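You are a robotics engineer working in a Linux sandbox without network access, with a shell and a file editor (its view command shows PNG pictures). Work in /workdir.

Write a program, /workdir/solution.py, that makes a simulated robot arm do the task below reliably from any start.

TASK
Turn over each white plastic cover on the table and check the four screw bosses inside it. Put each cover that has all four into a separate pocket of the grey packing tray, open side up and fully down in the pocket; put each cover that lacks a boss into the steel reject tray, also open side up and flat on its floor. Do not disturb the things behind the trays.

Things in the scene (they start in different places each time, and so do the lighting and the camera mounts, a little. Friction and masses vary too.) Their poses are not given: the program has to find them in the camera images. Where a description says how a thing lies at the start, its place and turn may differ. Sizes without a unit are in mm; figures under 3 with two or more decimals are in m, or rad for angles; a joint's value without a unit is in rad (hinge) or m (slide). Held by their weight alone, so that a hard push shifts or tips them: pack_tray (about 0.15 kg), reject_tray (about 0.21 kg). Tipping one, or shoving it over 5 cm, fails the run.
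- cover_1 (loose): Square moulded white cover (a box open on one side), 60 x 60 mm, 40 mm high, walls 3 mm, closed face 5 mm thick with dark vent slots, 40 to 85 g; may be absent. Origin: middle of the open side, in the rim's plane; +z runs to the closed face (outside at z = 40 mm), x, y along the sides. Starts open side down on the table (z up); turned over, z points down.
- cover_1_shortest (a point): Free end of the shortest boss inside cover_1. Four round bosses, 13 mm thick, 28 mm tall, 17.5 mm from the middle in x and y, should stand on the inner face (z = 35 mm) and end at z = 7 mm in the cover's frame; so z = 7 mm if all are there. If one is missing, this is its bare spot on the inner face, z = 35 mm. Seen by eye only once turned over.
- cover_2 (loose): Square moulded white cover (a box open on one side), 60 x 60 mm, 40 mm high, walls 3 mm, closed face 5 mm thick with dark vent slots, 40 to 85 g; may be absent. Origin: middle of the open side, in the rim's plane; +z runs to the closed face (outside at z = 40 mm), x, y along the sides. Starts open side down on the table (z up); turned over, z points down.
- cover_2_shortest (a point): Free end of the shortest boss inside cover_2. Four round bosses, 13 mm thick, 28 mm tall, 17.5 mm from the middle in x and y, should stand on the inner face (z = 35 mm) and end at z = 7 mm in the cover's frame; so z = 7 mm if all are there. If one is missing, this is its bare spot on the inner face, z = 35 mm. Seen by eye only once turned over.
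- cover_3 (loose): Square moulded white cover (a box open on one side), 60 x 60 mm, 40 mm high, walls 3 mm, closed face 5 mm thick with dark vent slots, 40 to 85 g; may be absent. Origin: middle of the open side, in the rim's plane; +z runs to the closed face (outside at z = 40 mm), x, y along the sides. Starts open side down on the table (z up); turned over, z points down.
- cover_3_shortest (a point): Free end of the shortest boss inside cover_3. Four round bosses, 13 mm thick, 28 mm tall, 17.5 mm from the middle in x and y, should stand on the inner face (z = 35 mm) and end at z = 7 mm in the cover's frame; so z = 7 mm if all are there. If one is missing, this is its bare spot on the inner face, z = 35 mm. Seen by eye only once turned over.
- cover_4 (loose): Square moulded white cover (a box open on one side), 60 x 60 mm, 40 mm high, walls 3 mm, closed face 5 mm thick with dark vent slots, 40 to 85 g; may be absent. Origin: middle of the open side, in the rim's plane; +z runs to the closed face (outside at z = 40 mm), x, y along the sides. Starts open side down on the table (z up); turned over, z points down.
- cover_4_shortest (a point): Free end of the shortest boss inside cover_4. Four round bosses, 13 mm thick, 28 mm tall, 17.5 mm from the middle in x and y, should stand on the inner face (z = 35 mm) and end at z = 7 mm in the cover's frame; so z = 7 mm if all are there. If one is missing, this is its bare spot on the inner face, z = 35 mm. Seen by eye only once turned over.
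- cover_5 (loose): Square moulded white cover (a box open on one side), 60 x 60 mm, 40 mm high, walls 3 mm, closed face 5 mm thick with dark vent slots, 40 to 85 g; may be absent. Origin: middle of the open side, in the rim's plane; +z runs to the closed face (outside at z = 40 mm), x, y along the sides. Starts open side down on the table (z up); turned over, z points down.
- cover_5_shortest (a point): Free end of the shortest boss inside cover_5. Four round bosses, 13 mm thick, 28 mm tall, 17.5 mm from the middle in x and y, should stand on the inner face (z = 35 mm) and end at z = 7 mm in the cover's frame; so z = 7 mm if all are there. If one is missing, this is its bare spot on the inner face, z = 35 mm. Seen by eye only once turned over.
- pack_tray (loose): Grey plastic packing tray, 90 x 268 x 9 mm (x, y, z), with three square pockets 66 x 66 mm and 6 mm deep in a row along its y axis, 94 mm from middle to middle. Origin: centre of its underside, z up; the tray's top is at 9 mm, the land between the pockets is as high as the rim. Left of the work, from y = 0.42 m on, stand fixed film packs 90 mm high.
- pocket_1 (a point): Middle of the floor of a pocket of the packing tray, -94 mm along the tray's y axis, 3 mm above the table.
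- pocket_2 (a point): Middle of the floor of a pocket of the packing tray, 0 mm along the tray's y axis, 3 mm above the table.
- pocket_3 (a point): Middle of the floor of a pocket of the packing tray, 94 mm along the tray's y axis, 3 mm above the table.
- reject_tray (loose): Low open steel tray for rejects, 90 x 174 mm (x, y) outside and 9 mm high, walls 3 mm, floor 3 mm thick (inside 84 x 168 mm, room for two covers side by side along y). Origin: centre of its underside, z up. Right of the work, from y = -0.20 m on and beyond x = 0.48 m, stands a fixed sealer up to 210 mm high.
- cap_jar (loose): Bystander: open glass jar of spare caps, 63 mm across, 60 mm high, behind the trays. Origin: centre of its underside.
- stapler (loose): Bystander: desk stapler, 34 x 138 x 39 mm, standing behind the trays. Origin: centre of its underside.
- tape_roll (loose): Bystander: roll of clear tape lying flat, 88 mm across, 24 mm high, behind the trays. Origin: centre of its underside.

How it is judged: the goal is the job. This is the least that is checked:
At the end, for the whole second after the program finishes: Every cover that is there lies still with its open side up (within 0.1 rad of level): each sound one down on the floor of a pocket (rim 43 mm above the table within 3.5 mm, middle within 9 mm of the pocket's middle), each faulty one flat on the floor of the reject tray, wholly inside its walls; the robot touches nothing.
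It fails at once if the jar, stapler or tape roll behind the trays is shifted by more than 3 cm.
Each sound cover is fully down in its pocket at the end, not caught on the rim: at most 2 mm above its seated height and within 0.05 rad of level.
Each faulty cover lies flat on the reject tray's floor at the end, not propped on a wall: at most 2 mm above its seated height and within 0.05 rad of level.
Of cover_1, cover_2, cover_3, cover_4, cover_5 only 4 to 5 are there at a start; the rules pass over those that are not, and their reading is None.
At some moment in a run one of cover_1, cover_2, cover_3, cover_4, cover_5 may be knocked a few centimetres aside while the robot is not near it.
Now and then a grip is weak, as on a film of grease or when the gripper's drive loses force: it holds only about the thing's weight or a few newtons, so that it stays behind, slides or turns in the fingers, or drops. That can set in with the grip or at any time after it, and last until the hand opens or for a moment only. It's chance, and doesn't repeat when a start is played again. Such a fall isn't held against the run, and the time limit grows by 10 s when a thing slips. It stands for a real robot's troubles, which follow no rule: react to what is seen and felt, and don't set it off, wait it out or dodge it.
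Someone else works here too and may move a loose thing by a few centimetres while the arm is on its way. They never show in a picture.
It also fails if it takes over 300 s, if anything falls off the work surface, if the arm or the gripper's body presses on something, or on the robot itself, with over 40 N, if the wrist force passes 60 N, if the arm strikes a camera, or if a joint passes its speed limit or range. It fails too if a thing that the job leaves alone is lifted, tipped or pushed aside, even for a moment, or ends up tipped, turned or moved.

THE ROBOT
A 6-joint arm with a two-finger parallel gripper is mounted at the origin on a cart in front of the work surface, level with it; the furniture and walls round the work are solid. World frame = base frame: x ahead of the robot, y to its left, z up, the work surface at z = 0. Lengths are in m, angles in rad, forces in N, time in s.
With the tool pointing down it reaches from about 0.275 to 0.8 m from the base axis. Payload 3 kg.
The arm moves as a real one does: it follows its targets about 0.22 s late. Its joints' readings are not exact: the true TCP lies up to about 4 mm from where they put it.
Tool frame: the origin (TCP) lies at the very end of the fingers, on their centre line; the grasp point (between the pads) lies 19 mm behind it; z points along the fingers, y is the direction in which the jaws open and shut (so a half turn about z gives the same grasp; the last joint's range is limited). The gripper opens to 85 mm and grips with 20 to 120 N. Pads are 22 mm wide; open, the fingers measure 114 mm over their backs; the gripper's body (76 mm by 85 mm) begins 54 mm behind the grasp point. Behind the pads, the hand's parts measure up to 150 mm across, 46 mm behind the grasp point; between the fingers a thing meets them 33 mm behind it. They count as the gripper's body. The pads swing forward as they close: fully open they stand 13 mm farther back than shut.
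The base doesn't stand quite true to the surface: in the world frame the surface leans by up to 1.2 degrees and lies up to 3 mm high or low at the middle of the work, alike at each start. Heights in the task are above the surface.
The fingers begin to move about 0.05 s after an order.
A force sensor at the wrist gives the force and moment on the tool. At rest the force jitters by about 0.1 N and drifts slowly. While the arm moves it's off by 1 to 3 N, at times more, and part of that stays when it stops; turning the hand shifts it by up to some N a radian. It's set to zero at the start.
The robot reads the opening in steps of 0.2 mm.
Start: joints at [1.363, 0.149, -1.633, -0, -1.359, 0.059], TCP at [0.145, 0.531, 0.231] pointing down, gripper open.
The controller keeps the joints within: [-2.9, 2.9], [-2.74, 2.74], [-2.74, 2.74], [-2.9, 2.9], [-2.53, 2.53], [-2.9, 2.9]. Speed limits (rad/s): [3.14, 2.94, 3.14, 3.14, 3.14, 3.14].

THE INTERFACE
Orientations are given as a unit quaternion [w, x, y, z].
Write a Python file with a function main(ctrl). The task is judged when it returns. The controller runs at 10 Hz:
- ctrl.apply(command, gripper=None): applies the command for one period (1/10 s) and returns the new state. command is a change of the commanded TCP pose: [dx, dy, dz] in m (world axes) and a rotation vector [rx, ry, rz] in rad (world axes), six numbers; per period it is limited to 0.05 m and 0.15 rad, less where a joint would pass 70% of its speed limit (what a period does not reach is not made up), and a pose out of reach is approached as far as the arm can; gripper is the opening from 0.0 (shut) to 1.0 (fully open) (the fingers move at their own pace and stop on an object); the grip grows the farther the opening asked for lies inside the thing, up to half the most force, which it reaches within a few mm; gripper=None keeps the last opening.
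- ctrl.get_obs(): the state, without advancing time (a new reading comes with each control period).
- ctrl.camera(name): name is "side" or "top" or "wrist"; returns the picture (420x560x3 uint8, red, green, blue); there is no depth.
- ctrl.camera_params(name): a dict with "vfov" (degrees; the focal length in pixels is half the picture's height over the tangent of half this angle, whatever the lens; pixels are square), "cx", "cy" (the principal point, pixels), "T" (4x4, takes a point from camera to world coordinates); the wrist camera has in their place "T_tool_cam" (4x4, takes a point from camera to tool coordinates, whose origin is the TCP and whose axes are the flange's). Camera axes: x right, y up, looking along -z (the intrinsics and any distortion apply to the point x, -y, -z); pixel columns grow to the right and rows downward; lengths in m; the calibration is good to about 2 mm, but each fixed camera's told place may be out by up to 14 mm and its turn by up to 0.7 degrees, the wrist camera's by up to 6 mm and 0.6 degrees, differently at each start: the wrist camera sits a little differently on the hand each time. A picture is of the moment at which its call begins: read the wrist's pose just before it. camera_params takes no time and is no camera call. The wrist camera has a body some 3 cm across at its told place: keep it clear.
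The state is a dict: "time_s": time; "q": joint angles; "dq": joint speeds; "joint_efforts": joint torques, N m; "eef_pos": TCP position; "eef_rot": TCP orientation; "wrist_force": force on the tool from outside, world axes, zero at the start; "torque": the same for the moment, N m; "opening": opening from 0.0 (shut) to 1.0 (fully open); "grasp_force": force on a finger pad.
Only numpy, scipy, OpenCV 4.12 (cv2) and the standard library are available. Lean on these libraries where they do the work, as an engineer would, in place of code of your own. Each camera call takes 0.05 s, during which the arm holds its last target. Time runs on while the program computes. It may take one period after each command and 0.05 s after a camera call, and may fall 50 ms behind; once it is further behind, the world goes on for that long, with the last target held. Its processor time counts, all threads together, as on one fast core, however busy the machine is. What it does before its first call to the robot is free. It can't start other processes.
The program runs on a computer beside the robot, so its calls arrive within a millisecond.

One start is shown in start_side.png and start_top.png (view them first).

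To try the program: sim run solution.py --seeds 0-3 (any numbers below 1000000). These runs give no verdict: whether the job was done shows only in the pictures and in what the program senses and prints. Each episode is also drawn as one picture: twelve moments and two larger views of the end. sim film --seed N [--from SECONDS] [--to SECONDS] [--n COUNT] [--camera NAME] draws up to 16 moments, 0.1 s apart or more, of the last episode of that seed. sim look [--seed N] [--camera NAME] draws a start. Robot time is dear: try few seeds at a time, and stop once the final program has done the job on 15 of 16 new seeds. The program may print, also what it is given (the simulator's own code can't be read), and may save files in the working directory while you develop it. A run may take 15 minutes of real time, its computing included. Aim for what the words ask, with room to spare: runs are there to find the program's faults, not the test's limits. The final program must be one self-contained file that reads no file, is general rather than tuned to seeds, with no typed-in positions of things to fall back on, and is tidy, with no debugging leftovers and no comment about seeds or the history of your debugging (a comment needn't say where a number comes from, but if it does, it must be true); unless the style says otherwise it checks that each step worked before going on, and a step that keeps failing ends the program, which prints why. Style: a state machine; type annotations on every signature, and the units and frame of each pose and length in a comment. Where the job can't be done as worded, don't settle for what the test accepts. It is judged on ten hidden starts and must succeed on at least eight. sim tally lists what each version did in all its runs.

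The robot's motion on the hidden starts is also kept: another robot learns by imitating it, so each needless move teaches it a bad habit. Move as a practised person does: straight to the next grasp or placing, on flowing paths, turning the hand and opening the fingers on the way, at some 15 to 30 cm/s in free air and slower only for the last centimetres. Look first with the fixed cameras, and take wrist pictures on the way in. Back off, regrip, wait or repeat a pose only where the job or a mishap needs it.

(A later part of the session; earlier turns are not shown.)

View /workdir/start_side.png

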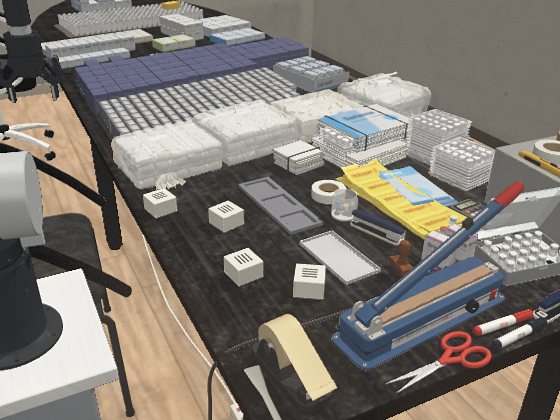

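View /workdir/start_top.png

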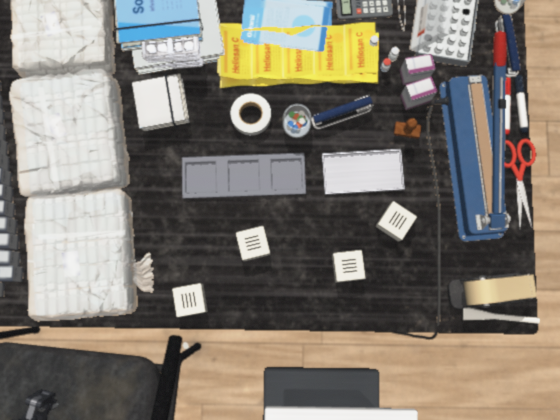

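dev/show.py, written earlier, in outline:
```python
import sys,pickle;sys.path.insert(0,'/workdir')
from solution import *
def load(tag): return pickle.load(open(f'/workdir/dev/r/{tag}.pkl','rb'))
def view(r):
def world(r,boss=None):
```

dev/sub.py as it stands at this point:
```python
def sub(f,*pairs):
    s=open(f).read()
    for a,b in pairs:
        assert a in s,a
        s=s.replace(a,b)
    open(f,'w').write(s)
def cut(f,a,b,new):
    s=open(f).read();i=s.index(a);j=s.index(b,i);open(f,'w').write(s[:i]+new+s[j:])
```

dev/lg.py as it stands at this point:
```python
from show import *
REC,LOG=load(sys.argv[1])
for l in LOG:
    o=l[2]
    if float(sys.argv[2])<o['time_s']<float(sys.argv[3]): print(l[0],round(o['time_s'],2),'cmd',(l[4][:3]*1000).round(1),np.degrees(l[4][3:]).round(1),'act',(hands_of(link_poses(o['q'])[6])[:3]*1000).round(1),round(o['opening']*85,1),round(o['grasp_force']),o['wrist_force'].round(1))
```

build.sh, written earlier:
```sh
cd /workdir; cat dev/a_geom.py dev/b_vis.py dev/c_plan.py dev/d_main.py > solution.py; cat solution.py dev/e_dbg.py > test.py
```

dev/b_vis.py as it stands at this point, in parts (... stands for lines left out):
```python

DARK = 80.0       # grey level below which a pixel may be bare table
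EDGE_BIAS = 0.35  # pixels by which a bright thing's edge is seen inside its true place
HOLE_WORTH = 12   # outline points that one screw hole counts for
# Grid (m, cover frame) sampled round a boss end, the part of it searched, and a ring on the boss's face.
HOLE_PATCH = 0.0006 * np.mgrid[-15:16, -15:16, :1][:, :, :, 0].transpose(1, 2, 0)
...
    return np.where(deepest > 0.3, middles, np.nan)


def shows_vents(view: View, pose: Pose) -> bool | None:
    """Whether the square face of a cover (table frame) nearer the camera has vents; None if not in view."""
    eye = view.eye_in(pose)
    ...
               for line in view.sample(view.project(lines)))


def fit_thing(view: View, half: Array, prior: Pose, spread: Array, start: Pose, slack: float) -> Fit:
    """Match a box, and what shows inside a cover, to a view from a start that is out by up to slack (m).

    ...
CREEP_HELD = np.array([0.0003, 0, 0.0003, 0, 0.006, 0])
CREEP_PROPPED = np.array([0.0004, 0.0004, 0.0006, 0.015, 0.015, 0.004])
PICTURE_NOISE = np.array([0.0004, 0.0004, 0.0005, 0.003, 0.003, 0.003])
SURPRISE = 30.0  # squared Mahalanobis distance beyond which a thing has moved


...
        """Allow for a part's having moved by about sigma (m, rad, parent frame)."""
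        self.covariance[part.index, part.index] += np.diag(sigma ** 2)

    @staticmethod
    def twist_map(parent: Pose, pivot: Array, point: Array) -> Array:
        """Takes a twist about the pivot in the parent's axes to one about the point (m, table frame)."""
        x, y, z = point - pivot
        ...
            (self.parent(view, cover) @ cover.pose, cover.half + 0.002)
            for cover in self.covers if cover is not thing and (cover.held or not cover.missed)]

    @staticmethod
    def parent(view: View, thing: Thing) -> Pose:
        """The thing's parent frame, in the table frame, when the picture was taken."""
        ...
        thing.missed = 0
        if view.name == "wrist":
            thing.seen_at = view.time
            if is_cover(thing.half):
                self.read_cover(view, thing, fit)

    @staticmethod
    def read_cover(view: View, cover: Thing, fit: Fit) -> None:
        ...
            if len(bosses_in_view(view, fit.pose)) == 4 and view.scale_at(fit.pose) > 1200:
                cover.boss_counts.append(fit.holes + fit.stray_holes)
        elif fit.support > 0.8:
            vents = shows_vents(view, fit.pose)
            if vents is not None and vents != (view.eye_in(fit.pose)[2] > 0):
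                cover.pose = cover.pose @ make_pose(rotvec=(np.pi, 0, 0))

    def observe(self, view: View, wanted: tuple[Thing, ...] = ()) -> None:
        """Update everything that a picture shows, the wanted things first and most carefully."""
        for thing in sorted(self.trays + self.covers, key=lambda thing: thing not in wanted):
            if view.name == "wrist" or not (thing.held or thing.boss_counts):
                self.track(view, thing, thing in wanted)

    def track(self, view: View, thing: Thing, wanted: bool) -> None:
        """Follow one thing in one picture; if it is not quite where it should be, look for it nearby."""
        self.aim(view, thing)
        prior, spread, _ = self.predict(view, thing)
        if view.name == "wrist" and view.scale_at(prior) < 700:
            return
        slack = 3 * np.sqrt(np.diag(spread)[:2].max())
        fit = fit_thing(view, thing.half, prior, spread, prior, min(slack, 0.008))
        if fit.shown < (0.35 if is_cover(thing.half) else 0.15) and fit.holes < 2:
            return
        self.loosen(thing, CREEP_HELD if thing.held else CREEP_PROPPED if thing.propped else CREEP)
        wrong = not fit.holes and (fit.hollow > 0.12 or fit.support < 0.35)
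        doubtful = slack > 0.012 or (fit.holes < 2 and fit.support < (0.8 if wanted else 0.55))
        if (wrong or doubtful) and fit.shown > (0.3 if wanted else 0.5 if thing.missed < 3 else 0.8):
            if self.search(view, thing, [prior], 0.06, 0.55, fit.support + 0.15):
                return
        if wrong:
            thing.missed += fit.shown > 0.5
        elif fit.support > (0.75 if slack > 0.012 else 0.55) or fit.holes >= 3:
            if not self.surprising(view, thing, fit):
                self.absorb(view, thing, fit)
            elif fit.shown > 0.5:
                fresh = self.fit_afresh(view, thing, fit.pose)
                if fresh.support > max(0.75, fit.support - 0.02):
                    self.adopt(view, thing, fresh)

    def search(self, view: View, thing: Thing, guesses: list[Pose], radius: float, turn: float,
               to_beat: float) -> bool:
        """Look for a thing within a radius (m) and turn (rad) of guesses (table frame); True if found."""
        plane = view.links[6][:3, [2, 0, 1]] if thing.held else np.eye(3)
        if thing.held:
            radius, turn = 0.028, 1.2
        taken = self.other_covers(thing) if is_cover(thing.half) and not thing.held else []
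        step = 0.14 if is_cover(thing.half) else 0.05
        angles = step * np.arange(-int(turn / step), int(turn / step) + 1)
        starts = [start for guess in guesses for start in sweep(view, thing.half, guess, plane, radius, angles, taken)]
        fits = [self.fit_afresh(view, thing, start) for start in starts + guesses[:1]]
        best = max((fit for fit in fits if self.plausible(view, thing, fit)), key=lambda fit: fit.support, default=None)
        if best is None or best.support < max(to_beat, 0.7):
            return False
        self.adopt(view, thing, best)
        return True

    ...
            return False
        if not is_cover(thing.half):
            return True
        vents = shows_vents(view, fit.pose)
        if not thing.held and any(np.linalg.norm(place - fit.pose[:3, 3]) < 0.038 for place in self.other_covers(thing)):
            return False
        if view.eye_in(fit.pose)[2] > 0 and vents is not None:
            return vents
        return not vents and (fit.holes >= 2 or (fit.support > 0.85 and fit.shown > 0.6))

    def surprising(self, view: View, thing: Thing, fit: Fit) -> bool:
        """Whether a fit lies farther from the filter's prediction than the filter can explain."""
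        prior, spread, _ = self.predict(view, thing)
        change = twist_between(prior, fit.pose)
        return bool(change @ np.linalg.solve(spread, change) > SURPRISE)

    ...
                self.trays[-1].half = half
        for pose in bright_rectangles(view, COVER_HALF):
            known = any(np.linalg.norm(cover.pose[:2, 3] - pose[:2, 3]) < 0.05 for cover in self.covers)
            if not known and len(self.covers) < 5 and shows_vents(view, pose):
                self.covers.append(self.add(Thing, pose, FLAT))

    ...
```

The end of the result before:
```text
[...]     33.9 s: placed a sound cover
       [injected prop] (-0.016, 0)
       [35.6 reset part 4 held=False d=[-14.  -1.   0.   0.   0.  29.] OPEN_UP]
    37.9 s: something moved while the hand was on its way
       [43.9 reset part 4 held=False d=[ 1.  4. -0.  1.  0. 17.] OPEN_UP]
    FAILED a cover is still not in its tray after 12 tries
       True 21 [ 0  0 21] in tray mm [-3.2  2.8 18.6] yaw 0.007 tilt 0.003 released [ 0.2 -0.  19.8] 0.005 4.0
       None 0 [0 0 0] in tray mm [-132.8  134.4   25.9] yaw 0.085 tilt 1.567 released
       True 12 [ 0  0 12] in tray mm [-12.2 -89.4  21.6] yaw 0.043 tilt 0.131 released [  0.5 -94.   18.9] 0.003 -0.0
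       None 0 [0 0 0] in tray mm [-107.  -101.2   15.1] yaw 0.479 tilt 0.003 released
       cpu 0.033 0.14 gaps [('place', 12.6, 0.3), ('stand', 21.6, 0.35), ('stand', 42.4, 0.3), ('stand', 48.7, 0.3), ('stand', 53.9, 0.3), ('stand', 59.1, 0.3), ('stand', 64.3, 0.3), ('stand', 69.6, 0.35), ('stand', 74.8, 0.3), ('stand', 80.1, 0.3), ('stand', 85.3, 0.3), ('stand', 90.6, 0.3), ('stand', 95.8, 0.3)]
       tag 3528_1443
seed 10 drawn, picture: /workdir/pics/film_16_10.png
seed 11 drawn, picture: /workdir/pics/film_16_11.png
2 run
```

```bash
cd /workdir/dev; export OPENBLAS_NUM_THREADS=1; python3 - <<'E'
from show import *
import itertools
for tag in('3589_1459','3528_1443'):
    REC,LOG=load(tag)
    for n,g in itertools.groupby(LOG,key=lambda l:l[1]):
        g=list(g);t=g[-1][2]['time_s']
        if 33<t<75: print(g[0][0],round(t,1),(g[-1][4][:3]*1000).round(),np.degrees(g[-1][4][3:]).round())
E
python3 show.py 3589_1459 48.5 53.5 55.2 59.5 63 65.5; cp m.png m1.png;python3 show.py 3528_1443 35.5 37.6 41.5 44.5 47.5 48.3;python3 -c "
import cv2,numpy as np
cv2.imwrite('m1.png',np.vstack([cv2.imread('m1.png'),cv2.imread('m.png')]))"
```

View /workdir/dev/m1.png

View /workdir/pics/film_16_10.png

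```text
place 34.3 [665. 138.  36.] [-82. -22.]
reach 36.7 [416.  12.  30.] [-59.  32.]
grip 36.9 [416.  12.  30.] [-59.  32.]
stand 39.9 [537. 131.  39.] [-75. -57.]
reach 42.1 [542. 112.  40.] [-75.  50.]
grip 42.3 [542. 112.  40.] [-75.  50.]
place 48.5 [648. 307.  39.] [ 98. -40.]
reach 50.7 [669. 120.  35.] [ 98. -35.]
grip 50.9 [669. 120.  35.] [ 98. -35.]
place 52.8 [667. 118.  34.] [ 97. -35.]
reach 55.5 [ 494. -103.   36.] [12. 40.]
reach 58.9 [483. -95.  30.] [-78. -35.]
grip 59.1 [483. -95.  30.] [-78. -35.]
inspect 59.9 [483. -95. 100.] [-78. -18.]
stand 64.5 [560. 129.  38.] [-90.  55.]
reach 65.3 [560. 130.  40.] [-90.  50.]
grip 65.5 [560. 130.  40.] [-90.  50.]
inspect 66.2 [560. 130.  98.] [-90.  27.]
stand 69.9 [560. 130.  39.] [-90.  50.]
reach 70.5 [560. 131.  41.] [-90.  50.]
grip 70.7 [560. 131.  40.] [-90.  50.]
inspect 71.4 [560. 131.  98.] [-90.  27.]
place 35.2 [614. 211.  39.] [-80. -40.]
reach 37.9 [ 422. -110.   37.] [-163.   40.]
reach 40.9 [429. -97.  30.] [-73. -35.]
grip 41.1 [429. -97.  30.] [-73. -35.]
inspect 42.1 [429. -97. 100.] [-73. -18.]
stand 46.7 [540. 129.  38.] [-90.  55.]
reach 47.5 [540. 130.  40.] [-90.  50.]
grip 47.7 [540. 130.  40.] [-90.  50.]
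inspect 48.4 [540. 130.  98.] [-90.  27.]
stand 52.1 [540. 130.  39.] [-90.  50.]
reach 52.7 [540. 130.  41.] [-90.  50.]
grip 52.9 [540. 130.  40.] [-90.  50.]
inspect 53.6 [540. 130.  98.] [-90.  27.]
stand 57.3 [540. 131.  40.] [-90.  50.]
reach 57.9 [540. 130.  41.] [-90.  50.]
grip 58.1 [540. 130.  40.] [-90.  50.]
inspect 58.8 [540. 130.  98.] [-90.  27.]
stand 62.5 [540. 131.  40.] [-90.  50.]
reach 63.1 [540. 130.  41.] [-90.  50.]
grip 63.3 [540. 130.  40.] [-90.  50.]
inspect 64.0 [540. 130.  98.] [-90.  27.]
stand 67.7 [540. 131.  40.] [-90.  50.]
reach 68.3 [540. 130.  41.] [-90.  50.]
grip 68.5 [540. 130.  40.] [-90.  50.]
inspect 69.2 [540. 130.  98.] [-90.  27.]
stand 72.9 [540. 130.  40.] [-90.  50.]
reach 73.5 [540. 130.  41.] [-90.  50.]
grip 73.7 [540. 130.  40.] [-90.  50.]
inspect 74.5 [540. 130.  98.] [-90.  27.]
```

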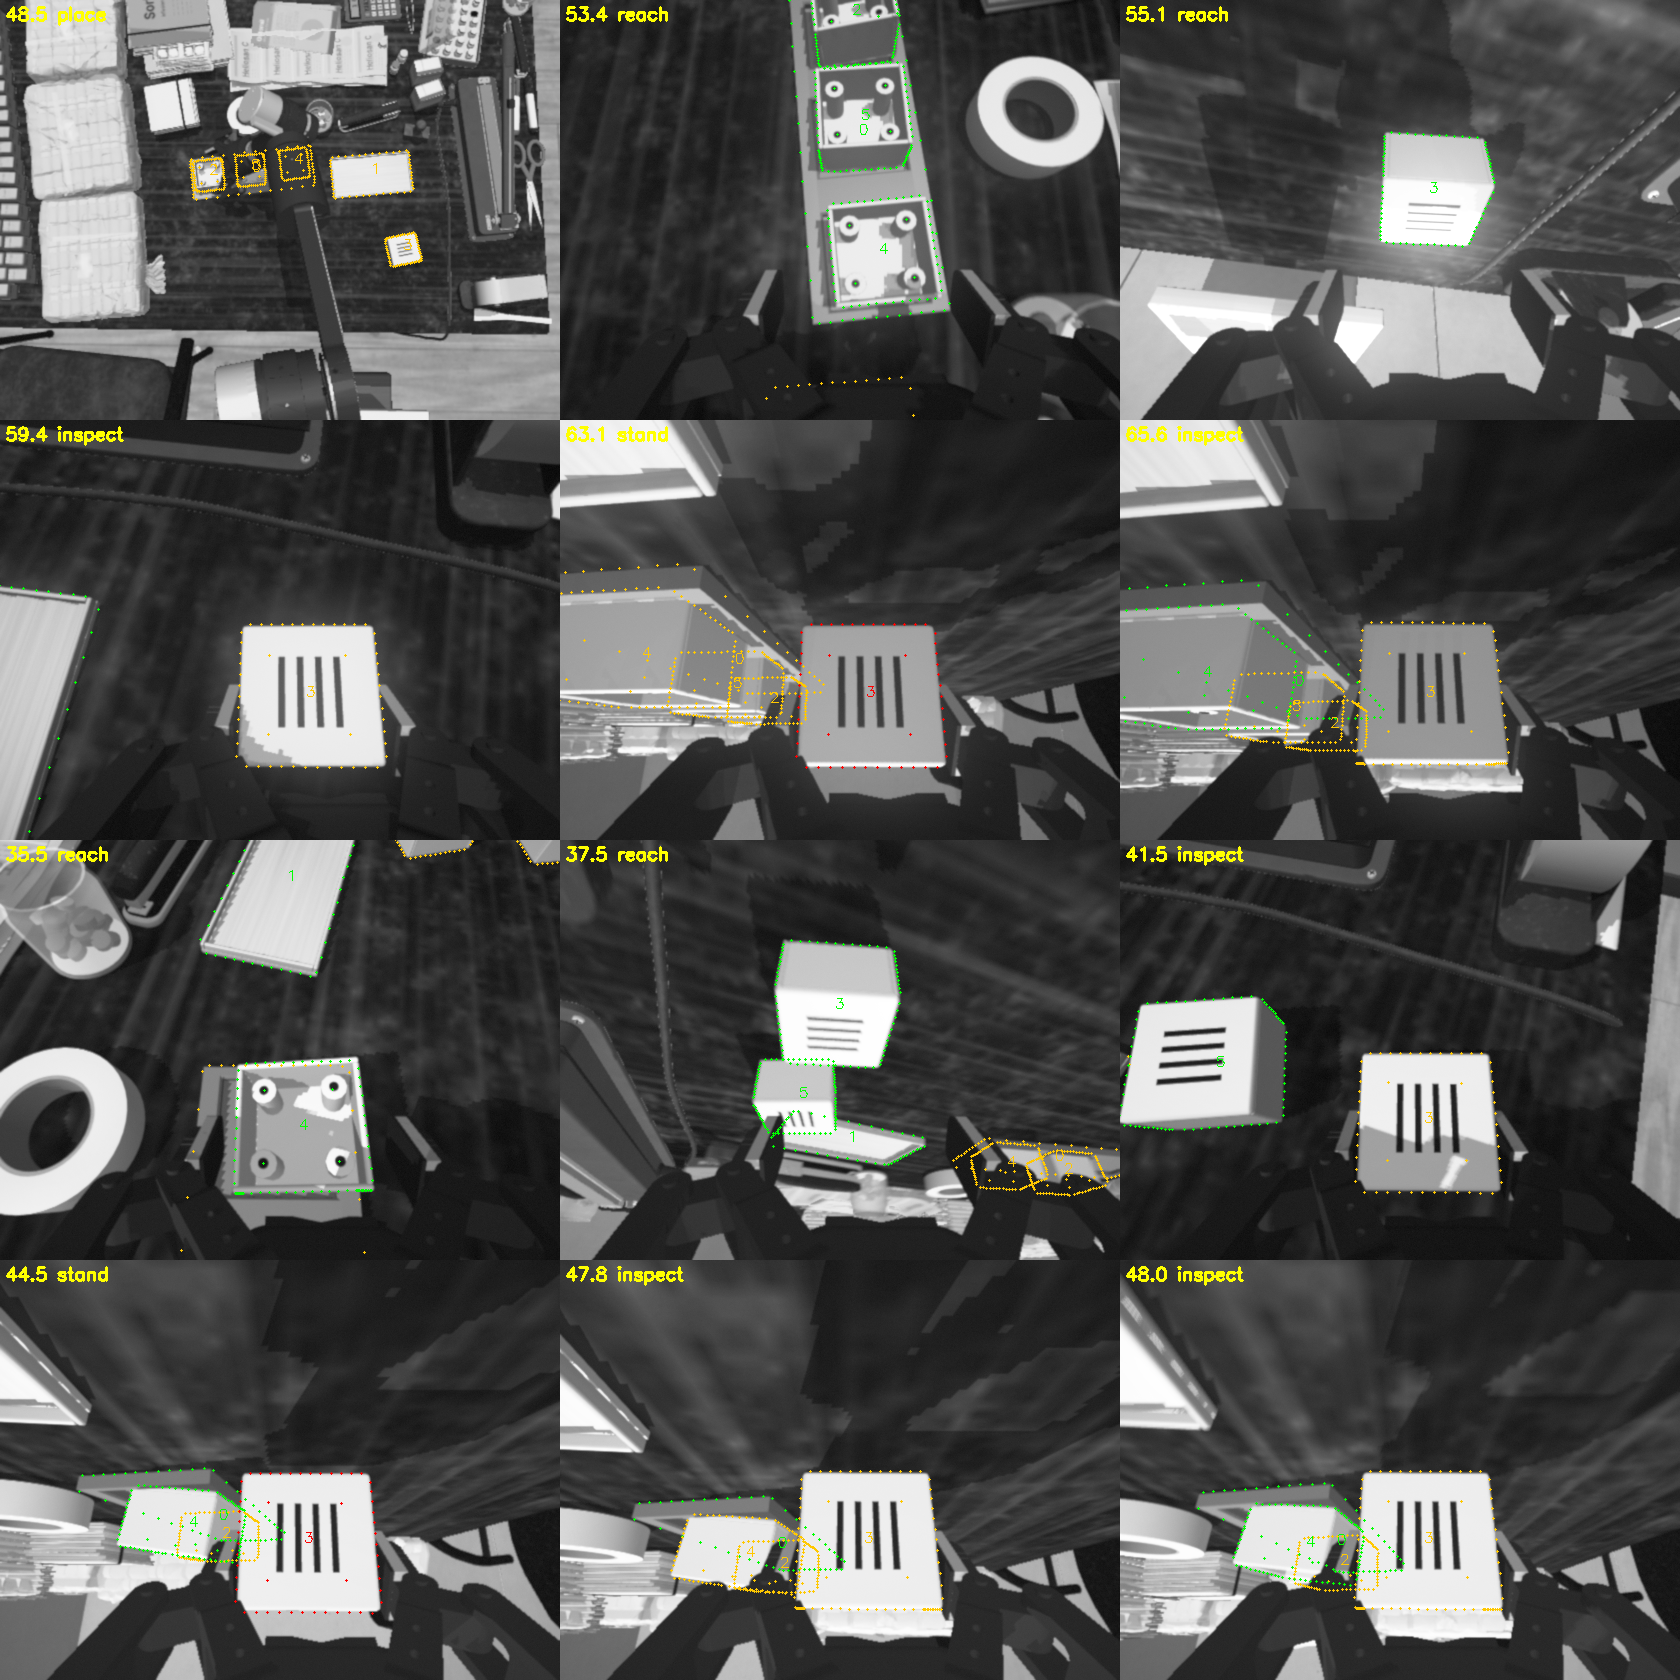

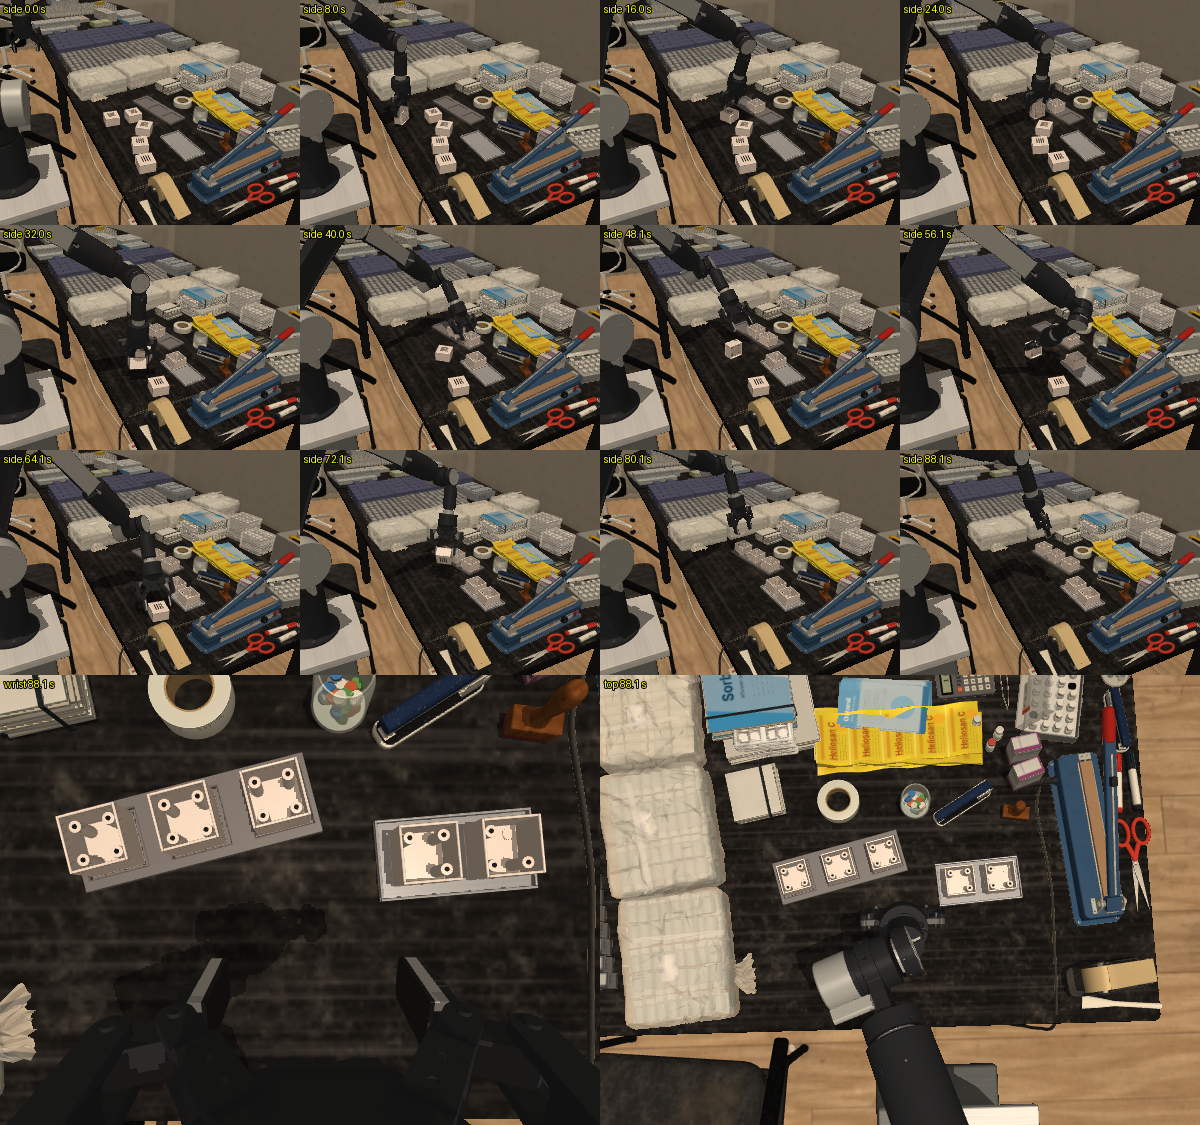

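```bash
cd /workdir; python3 - <<'E'
import sys;sys.path.insert(0,'dev')
from sub import *
f='dev/b_vis.py'
cut(f,"def shows_vents","def fit_thing",'''def vent_contrast(view: View, pose: Pose) -> float:
    """How strongly the square face of a cover (table frame) nearer the camera shows vents; NaN if hidden.

    It is the depth of the third deepest dark stripe across the face, as a share of the face's brightness.
    """
    eye = view.eye_in(pose)
    face = np.array([0, 0, np.sign(eye[2]) * COVER_HALF[2]])
    lines = transform(pose, face + np.linspace(-0.018, 0.018, 49)[:, None] * np.eye(3)[:2, None])
    facing = (abs(eye[2]) - COVER_HALF[2]) / np.linalg.norm(eye - face)
    if facing < 0.4 or facing * view.scale_at(pose) < 420 or not view.shows(lines[:, ::8].reshape(-1, 3)).all():
        return np.nan
    return max(np.sort(np.r_[0, 0, 0, find_peaks(-line, prominence=0)[1]["prominences"]])[-3] / line.max()
               for line in view.sample(view.project(lines)))


''')
sub(f,("HOLE_WORTH = 12 ","FAINT_VENTS, CLEAR_VENTS = 0.04, 0.2  # see vent_contrast\nHOLE_WORTH = 12 "),
("and shows_vents(view, pose):","and vent_contrast(view, pose) > FAINT_VENTS:"))
cut(f,"    @staticmethod\n    def read_cover","    def observe","")
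sub(f,("""            if is_cover(thing.half):
                self.read_cover(view, thing, fit)
""","""            if fit.holes >= 2 and len(bosses_in_view(view, fit.pose)) == 4 and view.scale_at(fit.pose) > 1200:
                thing.boss_counts.append(fit.holes + fit.stray_holes)
"""))
cut(f,"    def track","    def search",'''    def track(self, view: View, thing: Thing, wanted: bool) -> None:
        """Follow one thing in one picture; if it is not quite where it should be, look for it nearby."""
        self.aim(view, thing)
        prior, spread, _ = self.predict(view, thing)
        if view.name == "wrist" and view.scale_at(prior) < 700:
            return
        slack = 3 * np.sqrt(np.diag(spread)[:2].max())
        fit = fit_thing(view, thing.half, prior, spread, prior, min(slack, 0.008))
        if fit.shown < (0.35 if is_cover(thing.half) else 0.15) and fit.holes < 2:
            return
        self.loosen(thing, CREEP_HELD if thing.held else CREEP_PROPPED if thing.propped else CREEP)
        if is_cover(thing.half) and view.name == "wrist" and self.lies_other_way(view, thing, fit):
            thing.pose = thing.pose @ END_OVER_END
            return
        wrong = not fit.holes and (fit.hollow > 0.12 or fit.support < 0.35)
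        doubtful = slack > 0.012 or (fit.holes < 2 and fit.support < (0.8 if wanted else 0.55))
        if (wrong or doubtful) and fit.shown > (0.3 if wanted else 0.5 if thing.missed < 3 else 0.8):
            if self.search(view, thing, [prior], 0.06, 0.55, fit.support + 0.15):
                return
        if wrong:
            thing.missed += fit.shown > 0.5
            return
        surprising = self.surprising(view, thing, fit)
        if fit.shown > 0.5 and (surprising or (fit.support < 0.9 and (thing.held or fit.holes >= 2))):
            fresh = self.fit_afresh(view, thing, fit.pose)
            if fresh.support > max(0.75, fit.support + (-0.02 if surprising else 0.08)):
                self.adopt(view, thing, fresh)
                return
        if not surprising and (fit.support > (0.75 if slack > 0.012 else 0.55) or fit.holes >= 3):
            self.absorb(view, thing, fit)

    def lies_other_way(self, view: View, cover: Thing, fit: Fit) -> bool:
        """Whether a cover shows vents where its opening should be, or screw holes where its vents should."""
        if fit.holes or fit.hollow > 0.12:
            return False
        vents = vent_contrast(view, fit.pose)
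        if view.eye_in(fit.pose)[2] < 0:
            return vents > CLEAR_VENTS and self.fit_afresh(view, cover, fit.pose @ END_OVER_END).support > 0.7
        return vents < CLEAR_VENTS and self.fit_afresh(view, cover, fit.pose @ END_OVER_END).holes >= 2

''')
cut(f,"        vents = shows_vents(view, fit.pose)\n        if not thing.held","    def surprising",'''        if not thing.held and any(np.linalg.norm(place - fit.pose[:3, 3]) < 0.038 for place in self.other_covers(thing)):
            return False
        if fit.holes >= 2:
            return True
        vents = vent_contrast(view, fit.pose)
        if view.eye_in(fit.pose)[2] > 0 and not np.isnan(vents):
            return vents > FAINT_VENTS
        return not vents > CLEAR_VENTS and fit.support > 0.85 and fit.shown > 0.6

''')
sub(f,("SURPRISE = ","END_OVER_END = make_pose(rotvec=(np.pi, 0, 0))\nSURPRISE = "))
E
sh dev/build.sh; cd dev; export OPENBLAS_NUM_THREADS=1; for t in 3589_1459 3528_1443 3694_1377 3549_1488; do python3 replay.py $t > $t.txt & done; wait; cat 3*.txt | grep -v missed; rm 3*.txt; python3 show.py 3589_1459 26.6 28.5 29.5 31 33.5 34.8 50 51.5 52.3;python3 lg.py 3589_1459 50.8 53.0; python3 lg.py 3589_1459 30.9 32.1;  python3 lg.py 3549_1488 3.3 4.9
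```

View /workdir/dev/m.png

```text
  10.5 place restart 2 held=True d=[ -1.  -1.  -0.   3. -77.   5.] sup=0.97 sh=0.57 holes=4 
  13.1 search restart 2 held=False d=[ -3.   7.   9.  66. 130.  26.] sup=1.00 sh=1.00 holes=4 PROPPED
  14.0 search restart 2 held=False d=[   2.   -1.   -5.  -70. -129.   12.] sup=0.98 sh=1.00 holes=4 
  14.4 reach restart 2 held=False d=[  0.  -3.   5. -70.  81. -14.] sup=0.94 sh=1.00 holes=4 PROPPED
  16.1 place restart 2 held=True d=[-0.  1.  2. 77. 27.  0.] sup=0.87 sh=0.75 holes=4 
  22.1 search restart 4 held=False d=[-12. -16.  -0.  -3.  -1. 217.] sup=1.00 sh=0.92 holes=0 
  35.5 reach restart 4 held=False d=[-14.  -1.   2.  -4.   1.  29.] sup=0.94 sh=1.00 holes=3 
  43.8 stand restart 4 held=False d=[  1.   4.   3.  -8. 126.  16.] sup=0.92 sh=0.87 holes=0 PROPPED
3528_1443 maha [0.171 2.88  9.023] support [0.815 0.962 1.   ] cpu 0.016 0.277
   [array([ 0,  0, 21]), array([0, 0, 0]), array([ 0,  0, 12]), array([0, 0, 0])] [-0.002  0.002  0.002  0.002  0.    -0.   ] [-0.001  0.008  1.     0.   ]
   pitch 0 [-38.5, -39.8, -40.0, -40.0, -40.0, -40.1, -35.5, -40.7, -40.6, -40.5, -40.5]
   pitch 2 [-40.5, -40.5, -40.7, -40.7, -40.7, -40.8, -40.7, -40.4]
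    True [-3.2  2.8 18.6]    False [-657.7  -51.2   -8.8]    False [-12.2 -89.4  21.7]    False [-107.  -101.2   15.1]
  3.4 stand restart 2 held=False d=[ 9. 12.  1. -1. -4.  2.] sup=1.00 sh=0.63 holes=0 
  24.2 reach restart 3 held=False d=[  1.  15.   0.  -1.   1. -13.] sup=0.96 sh=1.00 holes=1 
  31.6 reach restart 5 held=False d=[  51.   21.    8.  162.   79. -258.] sup=0.85 sh=0.78 holes=0 PROPPED
  51.5 place restart 4 held=True d=[  -0.    2.   -2. -136.    5.    0.] sup=0.98 sh=0.57 holes=3 
  52.5 place restart 4 held=True d=[  0.  -2.  -2. -29.  -3.   3.] sup=0.99 sh=0.57 holes=4 
  56.6 reach restart 4 held=False d=[  0.   1.   2.  57. -59.  13.] sup=0.99 sh=0.92 holes=4 PROPPED
  58.9 stand restart 2 held=True d=[ 0. -0. -7. 15.  9.  1.] sup=1.00 sh=0.73 holes=0 
  59.5 search restart 2 held=False d=[-12.   9.   0.  -3.   0.  28.] sup=1.00 sh=1.00 holes=0 
  65.8 reach restart 4 held=False d=[  1.   2.  -3.  58. -62.  -0.] sup=0.99 sh=0.92 holes=3 PROPPED
3549_1488 maha [0.698 2.783 7.375] support [0.861 0.944 1.   ] cpu 0.025 0.271
   [array([ 0,  0, 18]), array([ 0, 26,  0]), array([ 0,  0, 29]), array([ 0,  2, 58])] [-0.003  0.     0.002  0.002 -0.001  0.001] [-0.003  0.008  1.    -0.001]
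   pitch 1 [-20.3, -20.3, -20.4, -20.3, -20.3, -20.3, -20.4, -20.5]
   pitch 3 [-41.2, -41.3, -41.3, -40.3, -40.4, -40.3, -40.2, -40.2, -40.1, -39.9, -39.7, -39.5]
   pitch 2 [-40.1, -40.3, -40.4, -38.7, -38.6, -38.5, -38.5, -38.6, -34.4, -34.3, -34.3, -34.3]
   pitch 0 [-41.0, -41.1, -41.0, -41.0, -41.0, -41.0, -40.9, -40.8, -40.9, -40.8, -40.7, -39.9]
    True [ 0.2 94.7 17.7]    True [ 0.6 53.1 18.3]    False [ 3.4  1.4 16.9]    True [ -0.  -94.   17.6]
  4.1 stand restart 5 held=True d=[ 0. -1. -5. 24. 11. -4.] sup=1.00 sh=0.63 holes=0 
  26.5 search restart 4 held=False d=[ -36.   35.    5.   30. -152. -294.] sup=0.93 sh=0.73 holes=3 PROPPED
  27.9 reach restart 5 held=False d=[  1.  -1.   1.  -6. -75. -19.] sup=0.95 sh=0.57 holes=2 PROPPED
  35.5 reach restart 2 held=False d=[-19. -11.  -0.   0.   0.  -2.] sup=1.00 sh=0.97 holes=0 
  35.5 reach restart 4 held=False d=[   1.    0.    2.   16. -105.   -0.] sup=0.82 sh=1.00 holes=4 PROPPED
  49.1 reach restart 2 held=False d=[  2.   0.   2.  96. -92.   3.] sup=0.95 sh=1.00 holes=4 PROPPED
  49.6 reach restart 4 held=False d=[ -0.  -3.  -0. -82.  -5. -11.] sup=0.90 sh=0.60 holes=2 PROPPED
  66.5 stand restart 4 held=False d=[-6.  3. -1. -2. -1. -9.] sup=0.89 sh=1.00 holes=4 
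3589_1459 maha [0.343 2.04  5.299] support [0.565 0.734 0.973] cpu 0.023 0.275
   [array([ 0,  0, 18]), array([0, 0, 0]), array([ 0,  3, 59]), array([ 0,  0, 27])] [-0.001  0.001  0.002  0.002  0.001  0.   ] [-0.002  0.009  1.    -0.   ]
   pitch 3 [-40.9, -40.8, -40.9, -40.9, -40.8, -40.7, -40.3, -40.2]
   pitch 2 [-40.8, -40.8, -40.8, -22.3, -22.2, -22.2, -22.2, -22.4, -22.4, -22.5, -22.5, -22.4, -22.4, -22.4, -22.4, -22.4, -22.4, -35.1, -35.2, -35.2, -35.3]
   pitch 0 [-40.9, -40.9, -40.9, -40.9, -41.0, -40.9, -40.7, -40.4, -40.2, -40.3, -40.3, -40.2, -40.0]
    False [ 1.6 93.5 20.8]    False [-642.1  108.9   -9.1]    False [ -6.  -89.1  17.9]    True [-1.9  3.9 17.4]
  11.9 search restart 2 held=False d=[ -15.    2.   12.   81. -331.   16.] sup=0.86 sh=0.78 holes=4 PROPPED
  12.2 search restart 2 held=False d=[  3.   1.  -3. -42. 138.  -3.] sup=1.00 sh=0.82 holes=4 PROPPED
  12.4 search restart 2 held=False d=[  5.   1.  -5. -53. 201.  -4.] sup=0.98 sh=1.00 holes=4 
  16.6 search restart 5 held=False d=[ -3. -15.  -0.   0.   1.  85.] sup=1.00 sh=0.98 holes=0 
  25.2 place restart 5 held=True d=[ -0.   1.  -1. -94. -21.  -0.] sup=1.00 sh=0.55 holes=3 
  26.6 place restart 3 held=False d=[46. -8. -0. -0. -0.  2.] sup=1.00 sh=1.00 holes=0 
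  27.1 place restart 5 held=True d=[-0.  0.  0. 79.  3. -0.] sup=1.00 sh=0.70 holes=3 
  41.4 reach restart 4 held=False d=[-13.  -2.   2.  -1.   1.  21.] sup=0.94 sh=1.00 holes=3 
  42.1 reach restart 4 held=False d=[ -1.  -0.   3. -21. 119.  -2.] sup=0.90 sh=0.92 holes=3 PROPPED
  54.8 reach restart 4 held=False d=[  1.   1.  -3.  63. -67.  -2.] sup=0.96 sh=0.93 holes=4 PROPPED
  55.0 reach restart 4 held=False d=[ -1.  -1.   2. -65.  72.   2.] sup=0.86 sh=1.00 holes=4 
  68.2 reach restart 4 held=False d=[ -8.  -5.   4.  49. -68.  58.] sup=0.82 sh=0.78 holes=2 PROPPED
  72.3 place restart 4 held=False d=[  9.   6.  -4. -61.  60. -54.] sup=0.89 sh=1.00 holes=4 
  77.0 verify restart 3 held=False d=[  1.   2.   1. 134. -71.  -9.] sup=1.00 sh=1.00 holes=4 PROPPED
  77.3 verify restart 3 held=False d=[   2.    2.   -1.   68. -117.  -14.] sup=0.96 sh=1.00 holes=4 PROPPED
  78.0 verify restart 4 held=False d=[ -1.  -1.   3. -80.  34. -14.] sup=0.92 sh=1.00 holes=4 PROPPED
  78.5 verify restart 3 held=False d=[ -3.  -3.   4. -77. 171.  25.] sup=0.86 sh=1.00 holes=4 PROPPED
  79.5 reach restart 4 held=False d=[  1.  -1.  -2. -91.  -5. -14.] sup=0.97 sh=1.00 holes=4 PROPPED
  85.0 verify restart 4 held=False d=[ -1.  -1.   2. -75.  47. -13.] sup=0.92 sh=1.00 holes=4 PROPPED
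3694_1377 maha [0.248 1.008 4.57 ] support [0.817 0.939 1.   ] cpu 0.031 0.289
   [array([ 0,  0, 39]), array([ 0,  0, 25]), array([ 0,  0, 37]), array([ 0, 30,  0]), array([ 1, 19,  0])] [-0.002  0.001  0.003  0.002 -0.     0.003] [-0.003  0.008  1.     0.   ]
   pitch 0 [-40.9, -40.9, -40.7, -40.6, -40.5, -40.3, -40.3]
   pitch 3 [-35.7, -36.6, -36.1, -35.7, -35.6, -35.7, -35.7, -41.2]
   pitch 2 [-40.3, -40.4, -40.5, -40.5, -40.6, -40.6, -40.6, -40.0, -34.9, -34.9, -34.8, -34.8, -34.7, -34.7, -34.7, -34.7, -34.8, -34.8, -34.8, -34.8, -34.7, -34.7]
   pitch 4 [-40.0, -40.3, -40.3, -40.3, -40.3, -40.0, -39.7, -39.5]
   pitch 1 [-40.8, -40.9, -40.9, -40.8, -40.9, -40.8, -40.7, -40.6, -40.2, -26.3, -26.3, -26.3, -26.2, -26.2]
    True [-1.3  1.9 17.9]    True [-0.1 95.  18. ]    False [ -4.  -93.3  20.6]    True [ 0.6 42.  18.3]    True [  0.4 -41.4  18.3]
grip 50.83 cmd [669.3 119.6  35.4] [ 97.9 -35. ] act [668.4 120.5  36.9] 72.3 0 [-0.1  0.2 -0.1]
grip 50.93 cmd [669.3 119.6  35.4] [ 97.9 -35. ] act [668.5 120.5  37.1] 59.6 62 [-0.6 -1.8 13.5]
place 51.03 cmd [669.3 119.6  35.4] [ 97.9 -35. ] act [668.6 120.6  37.1] 59.6 62 [-2.2 -2.  16.2]
place 51.18 cmd [669.3 119.6  45.2] [ 97.9 -35. ] act [668.6 120.6  37.5] 59.3 64 [ 0.3  0.1 -0.9]
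place 51.28 cmd [669.2 119.6  64.8] [ 97.9 -35. ] act [667.9 121.2  44.9] 59.3 64 [ 0.5 -0.  -2.2]
place 51.43 cmd [668.7 119.2  91. ] [ 97.7 -35. ] act [667.2 121.3  73.4] 59.3 64 [0.6 1.  0.1]
place 51.53 cmd [668.  118.8  97.6] [ 97.6 -35.1] act [667.6 121.   87.5] 59.3 64 [ 0.8  0.2 -0.2]
place 51.68 cmd [667.4 118.4  86.9] [ 97.4 -35.2] act [667.3 121.   91.1] 59.3 64 [ 0.6 -0.4 -0. ]
place 51.78 cmd [667.3 118.4  63. ] [ 97.4 -35.2] act [666.5 120.6  85.5] 59.3 64 [-0.8  1.3  0.1]
place 51.93 cmd [667.4 118.3  48.1] [ 97.3 -35.2] act [666.1 118.3  61.6] 59.3 64 [ 0.6  1.7 -1.6]
place 52.03 cmd [667.4 118.3  38.8] [ 97.3 -35.2] act [665.4 118.7  49.8] 59.3 64 [-0.5 -0.3 -2. ]
place 52.13 cmd [667.4 118.3  37. ] [ 97.3 -35.2] act [665.5 118.8  42.8] 59.3 64 [ 0.4 -0.1 -1.6]
place 52.23 cmd [667.4 118.3  37. ] [ 97.3 -35.3] act [665.7 119.   39.7] 59.3 64 [-0.   0.1 -0.8]
place 52.33 cmd [667.4 118.3  37. ] [ 97.3 -35.3] act [665.9 119.1  38.7] 59.3 64 [-0.1 -0.  -0.7]
place 52.43 cmd [667.4 118.3  36.2] [ 97.3 -35.3] act [666.  119.2  38.1] 59.3 64 [-0.2 -0.1 -0.8]
place 52.53 cmd [667.4 118.3  35.2] [ 97.3 -35.3] act [666.1 119.2  37.2] 59.3 64 [ 0.1 -0.3 -0.9]
place 52.63 cmd [667.4 118.3  34.6] [ 97.3 -35.3] act [666.1 119.3  36.9] 59.3 64 [ 0.  -2.2 10.3]
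place 52.73 cmd [667.4 118.3  33.7] [ 97.3 -35.3] act [666.2 119.3  36.3] 65.3 0 [ 0.  -0.   0.3]
place 52.83 cmd [667.4 118.3  33.7] [ 97.3 -35.3] act [666.2 119.2  35. ] 77.6 0 [ 0.2  0.3 -0.2]
reach 52.98 cmd [667.4 118.3  33.7] [ 97.3 -35.3] act [666.  119.2  34.5] 78.0 0 [-0.   0.  -0.3]
place 30.98 cmd [664.9 138.1  37.2] [-82.4 -22.3] act [664.4 139.   38.6] 60.5 63 [-0.   0.5  1.9]
place 31.08 cmd [664.9 138.1  36.5] [-82.4 -22.3] act [664.5 138.9  38.5] 60.5 63 [-1.1  1.9  6.9]
place 31.18 cmd [664.9 138.1  35.4] [-82.4 -22.3] act [664.5 138.8  38.4] 60.5 64 [-1.7  2.6  9.7]
place 31.28 cmd [665.6 138.5  42.6] [-82.4 -22.4] act [664.5 138.8  38.4] 60.5 64 [-1.6  2.7  9.5]
place 31.38 cmd [665.6 138.5  42.6] [-82.4 -22.4] act [664.5 138.8  38.4] 60.5 64 [-1.6  2.6  9.5]
place 31.53 cmd [665.6 138.6  51.7] [-82.4 -22.3] act [662.8 137.6  39.7] 60.5 63 [-1.  -0.  -1.5]
place 31.63 cmd [665.5 139.3  69.7] [-82.4 -22.2] act [661.5 136.2  49. ] 60.5 63 [-0.1  1.1 -3.7]
place 31.78 cmd [664.9 143.5  95.9] [-82.4 -21.5] act [663.5 140.   78.7] 60.5 63 [-1.7  0.  -0.5]
place 31.88 cmd [663.  156.1 115.6] [-82.4 -19.3] act [664.3 145.4  97.1] 60.5 63 [-1.5 -0.6 -0.7]
place 32.03 cmd [660.  176.5 126.6] [-82.4 -15.8] act [662.4 162.3 117.5] 60.5 63 [-0.3 -0.2 -0.7]
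stand 3.33 cmd [422.2 330.6  84.9] [-18.6  35.7] act [419.7 338.   62.4] 58.9 64 [ 0.4  1.5 -0.4]
stand 3.42 cmd [429.3 320.3 102.5] [-21.3  30.2] act [423.5 331.3  80.3] 58.9 64 [-0.6  1.9  0.7]
stand 3.58 cmd [438.5 307.2 111.5] [-24.7  23.2] act [435.3 315.7 101.1] 58.9 64 [-0.1  1.3  0.7]
stand 3.67 cmd [447.8 293.8 115. ] [-28.1  16.1] act [442.5 304.8 107.9] 58.9 64 [1.3 1.6 0.5]
stand 3.77 cmd [457.1 280.4 117. ] [-31.6   9. ] act [450.2 292.1 111.1] 58.9 64 [ 0.5 -0.2  0.4]
stand 3.92 cmd [466.4 267.1 118.3] [-35.    1.9] act [461.5 273.8 115.1] 58.9 64 [ 1.7  0.3 -1.8]
stand 4.22 cmd [475.4 254.3 119. ] [-38.3  -4.9] act [475.6 254.4 118.8] 66.5 0 [-0.5  1.5  0.2]
stand 4.38 cmd [484.  242.  119.4] [-41.5 -11.4] act [482.2 244.9 119.3] 50.1 0 [-0.6  2.1 -0.6]
stand 4.47 cmd [492.3 230.1 119.4] [-44.5 -17.7] act [486.8 237.1 119.7] 55.9 0 [-1.   0.3  0.3]
stand 4.58 cmd [492.3 230.1 119.4] [-44.5 -17.7] act [490.4 231.8 119.8] 70.0 0 [0.3 1.1 0.1]
stand 4.67 cmd [492.3 230.1 119.4] [-44.5 -17.7] act [492.2 229.9 120.2] 78.0 0 [0.4 1.6 0.2]
search 4.78 cmd [492.3 230.1 119.4] [-44.5 -17.7] act [493.1 229.8 120.6] 78.0 0 [ 0.5  1.3 -0.7]
```

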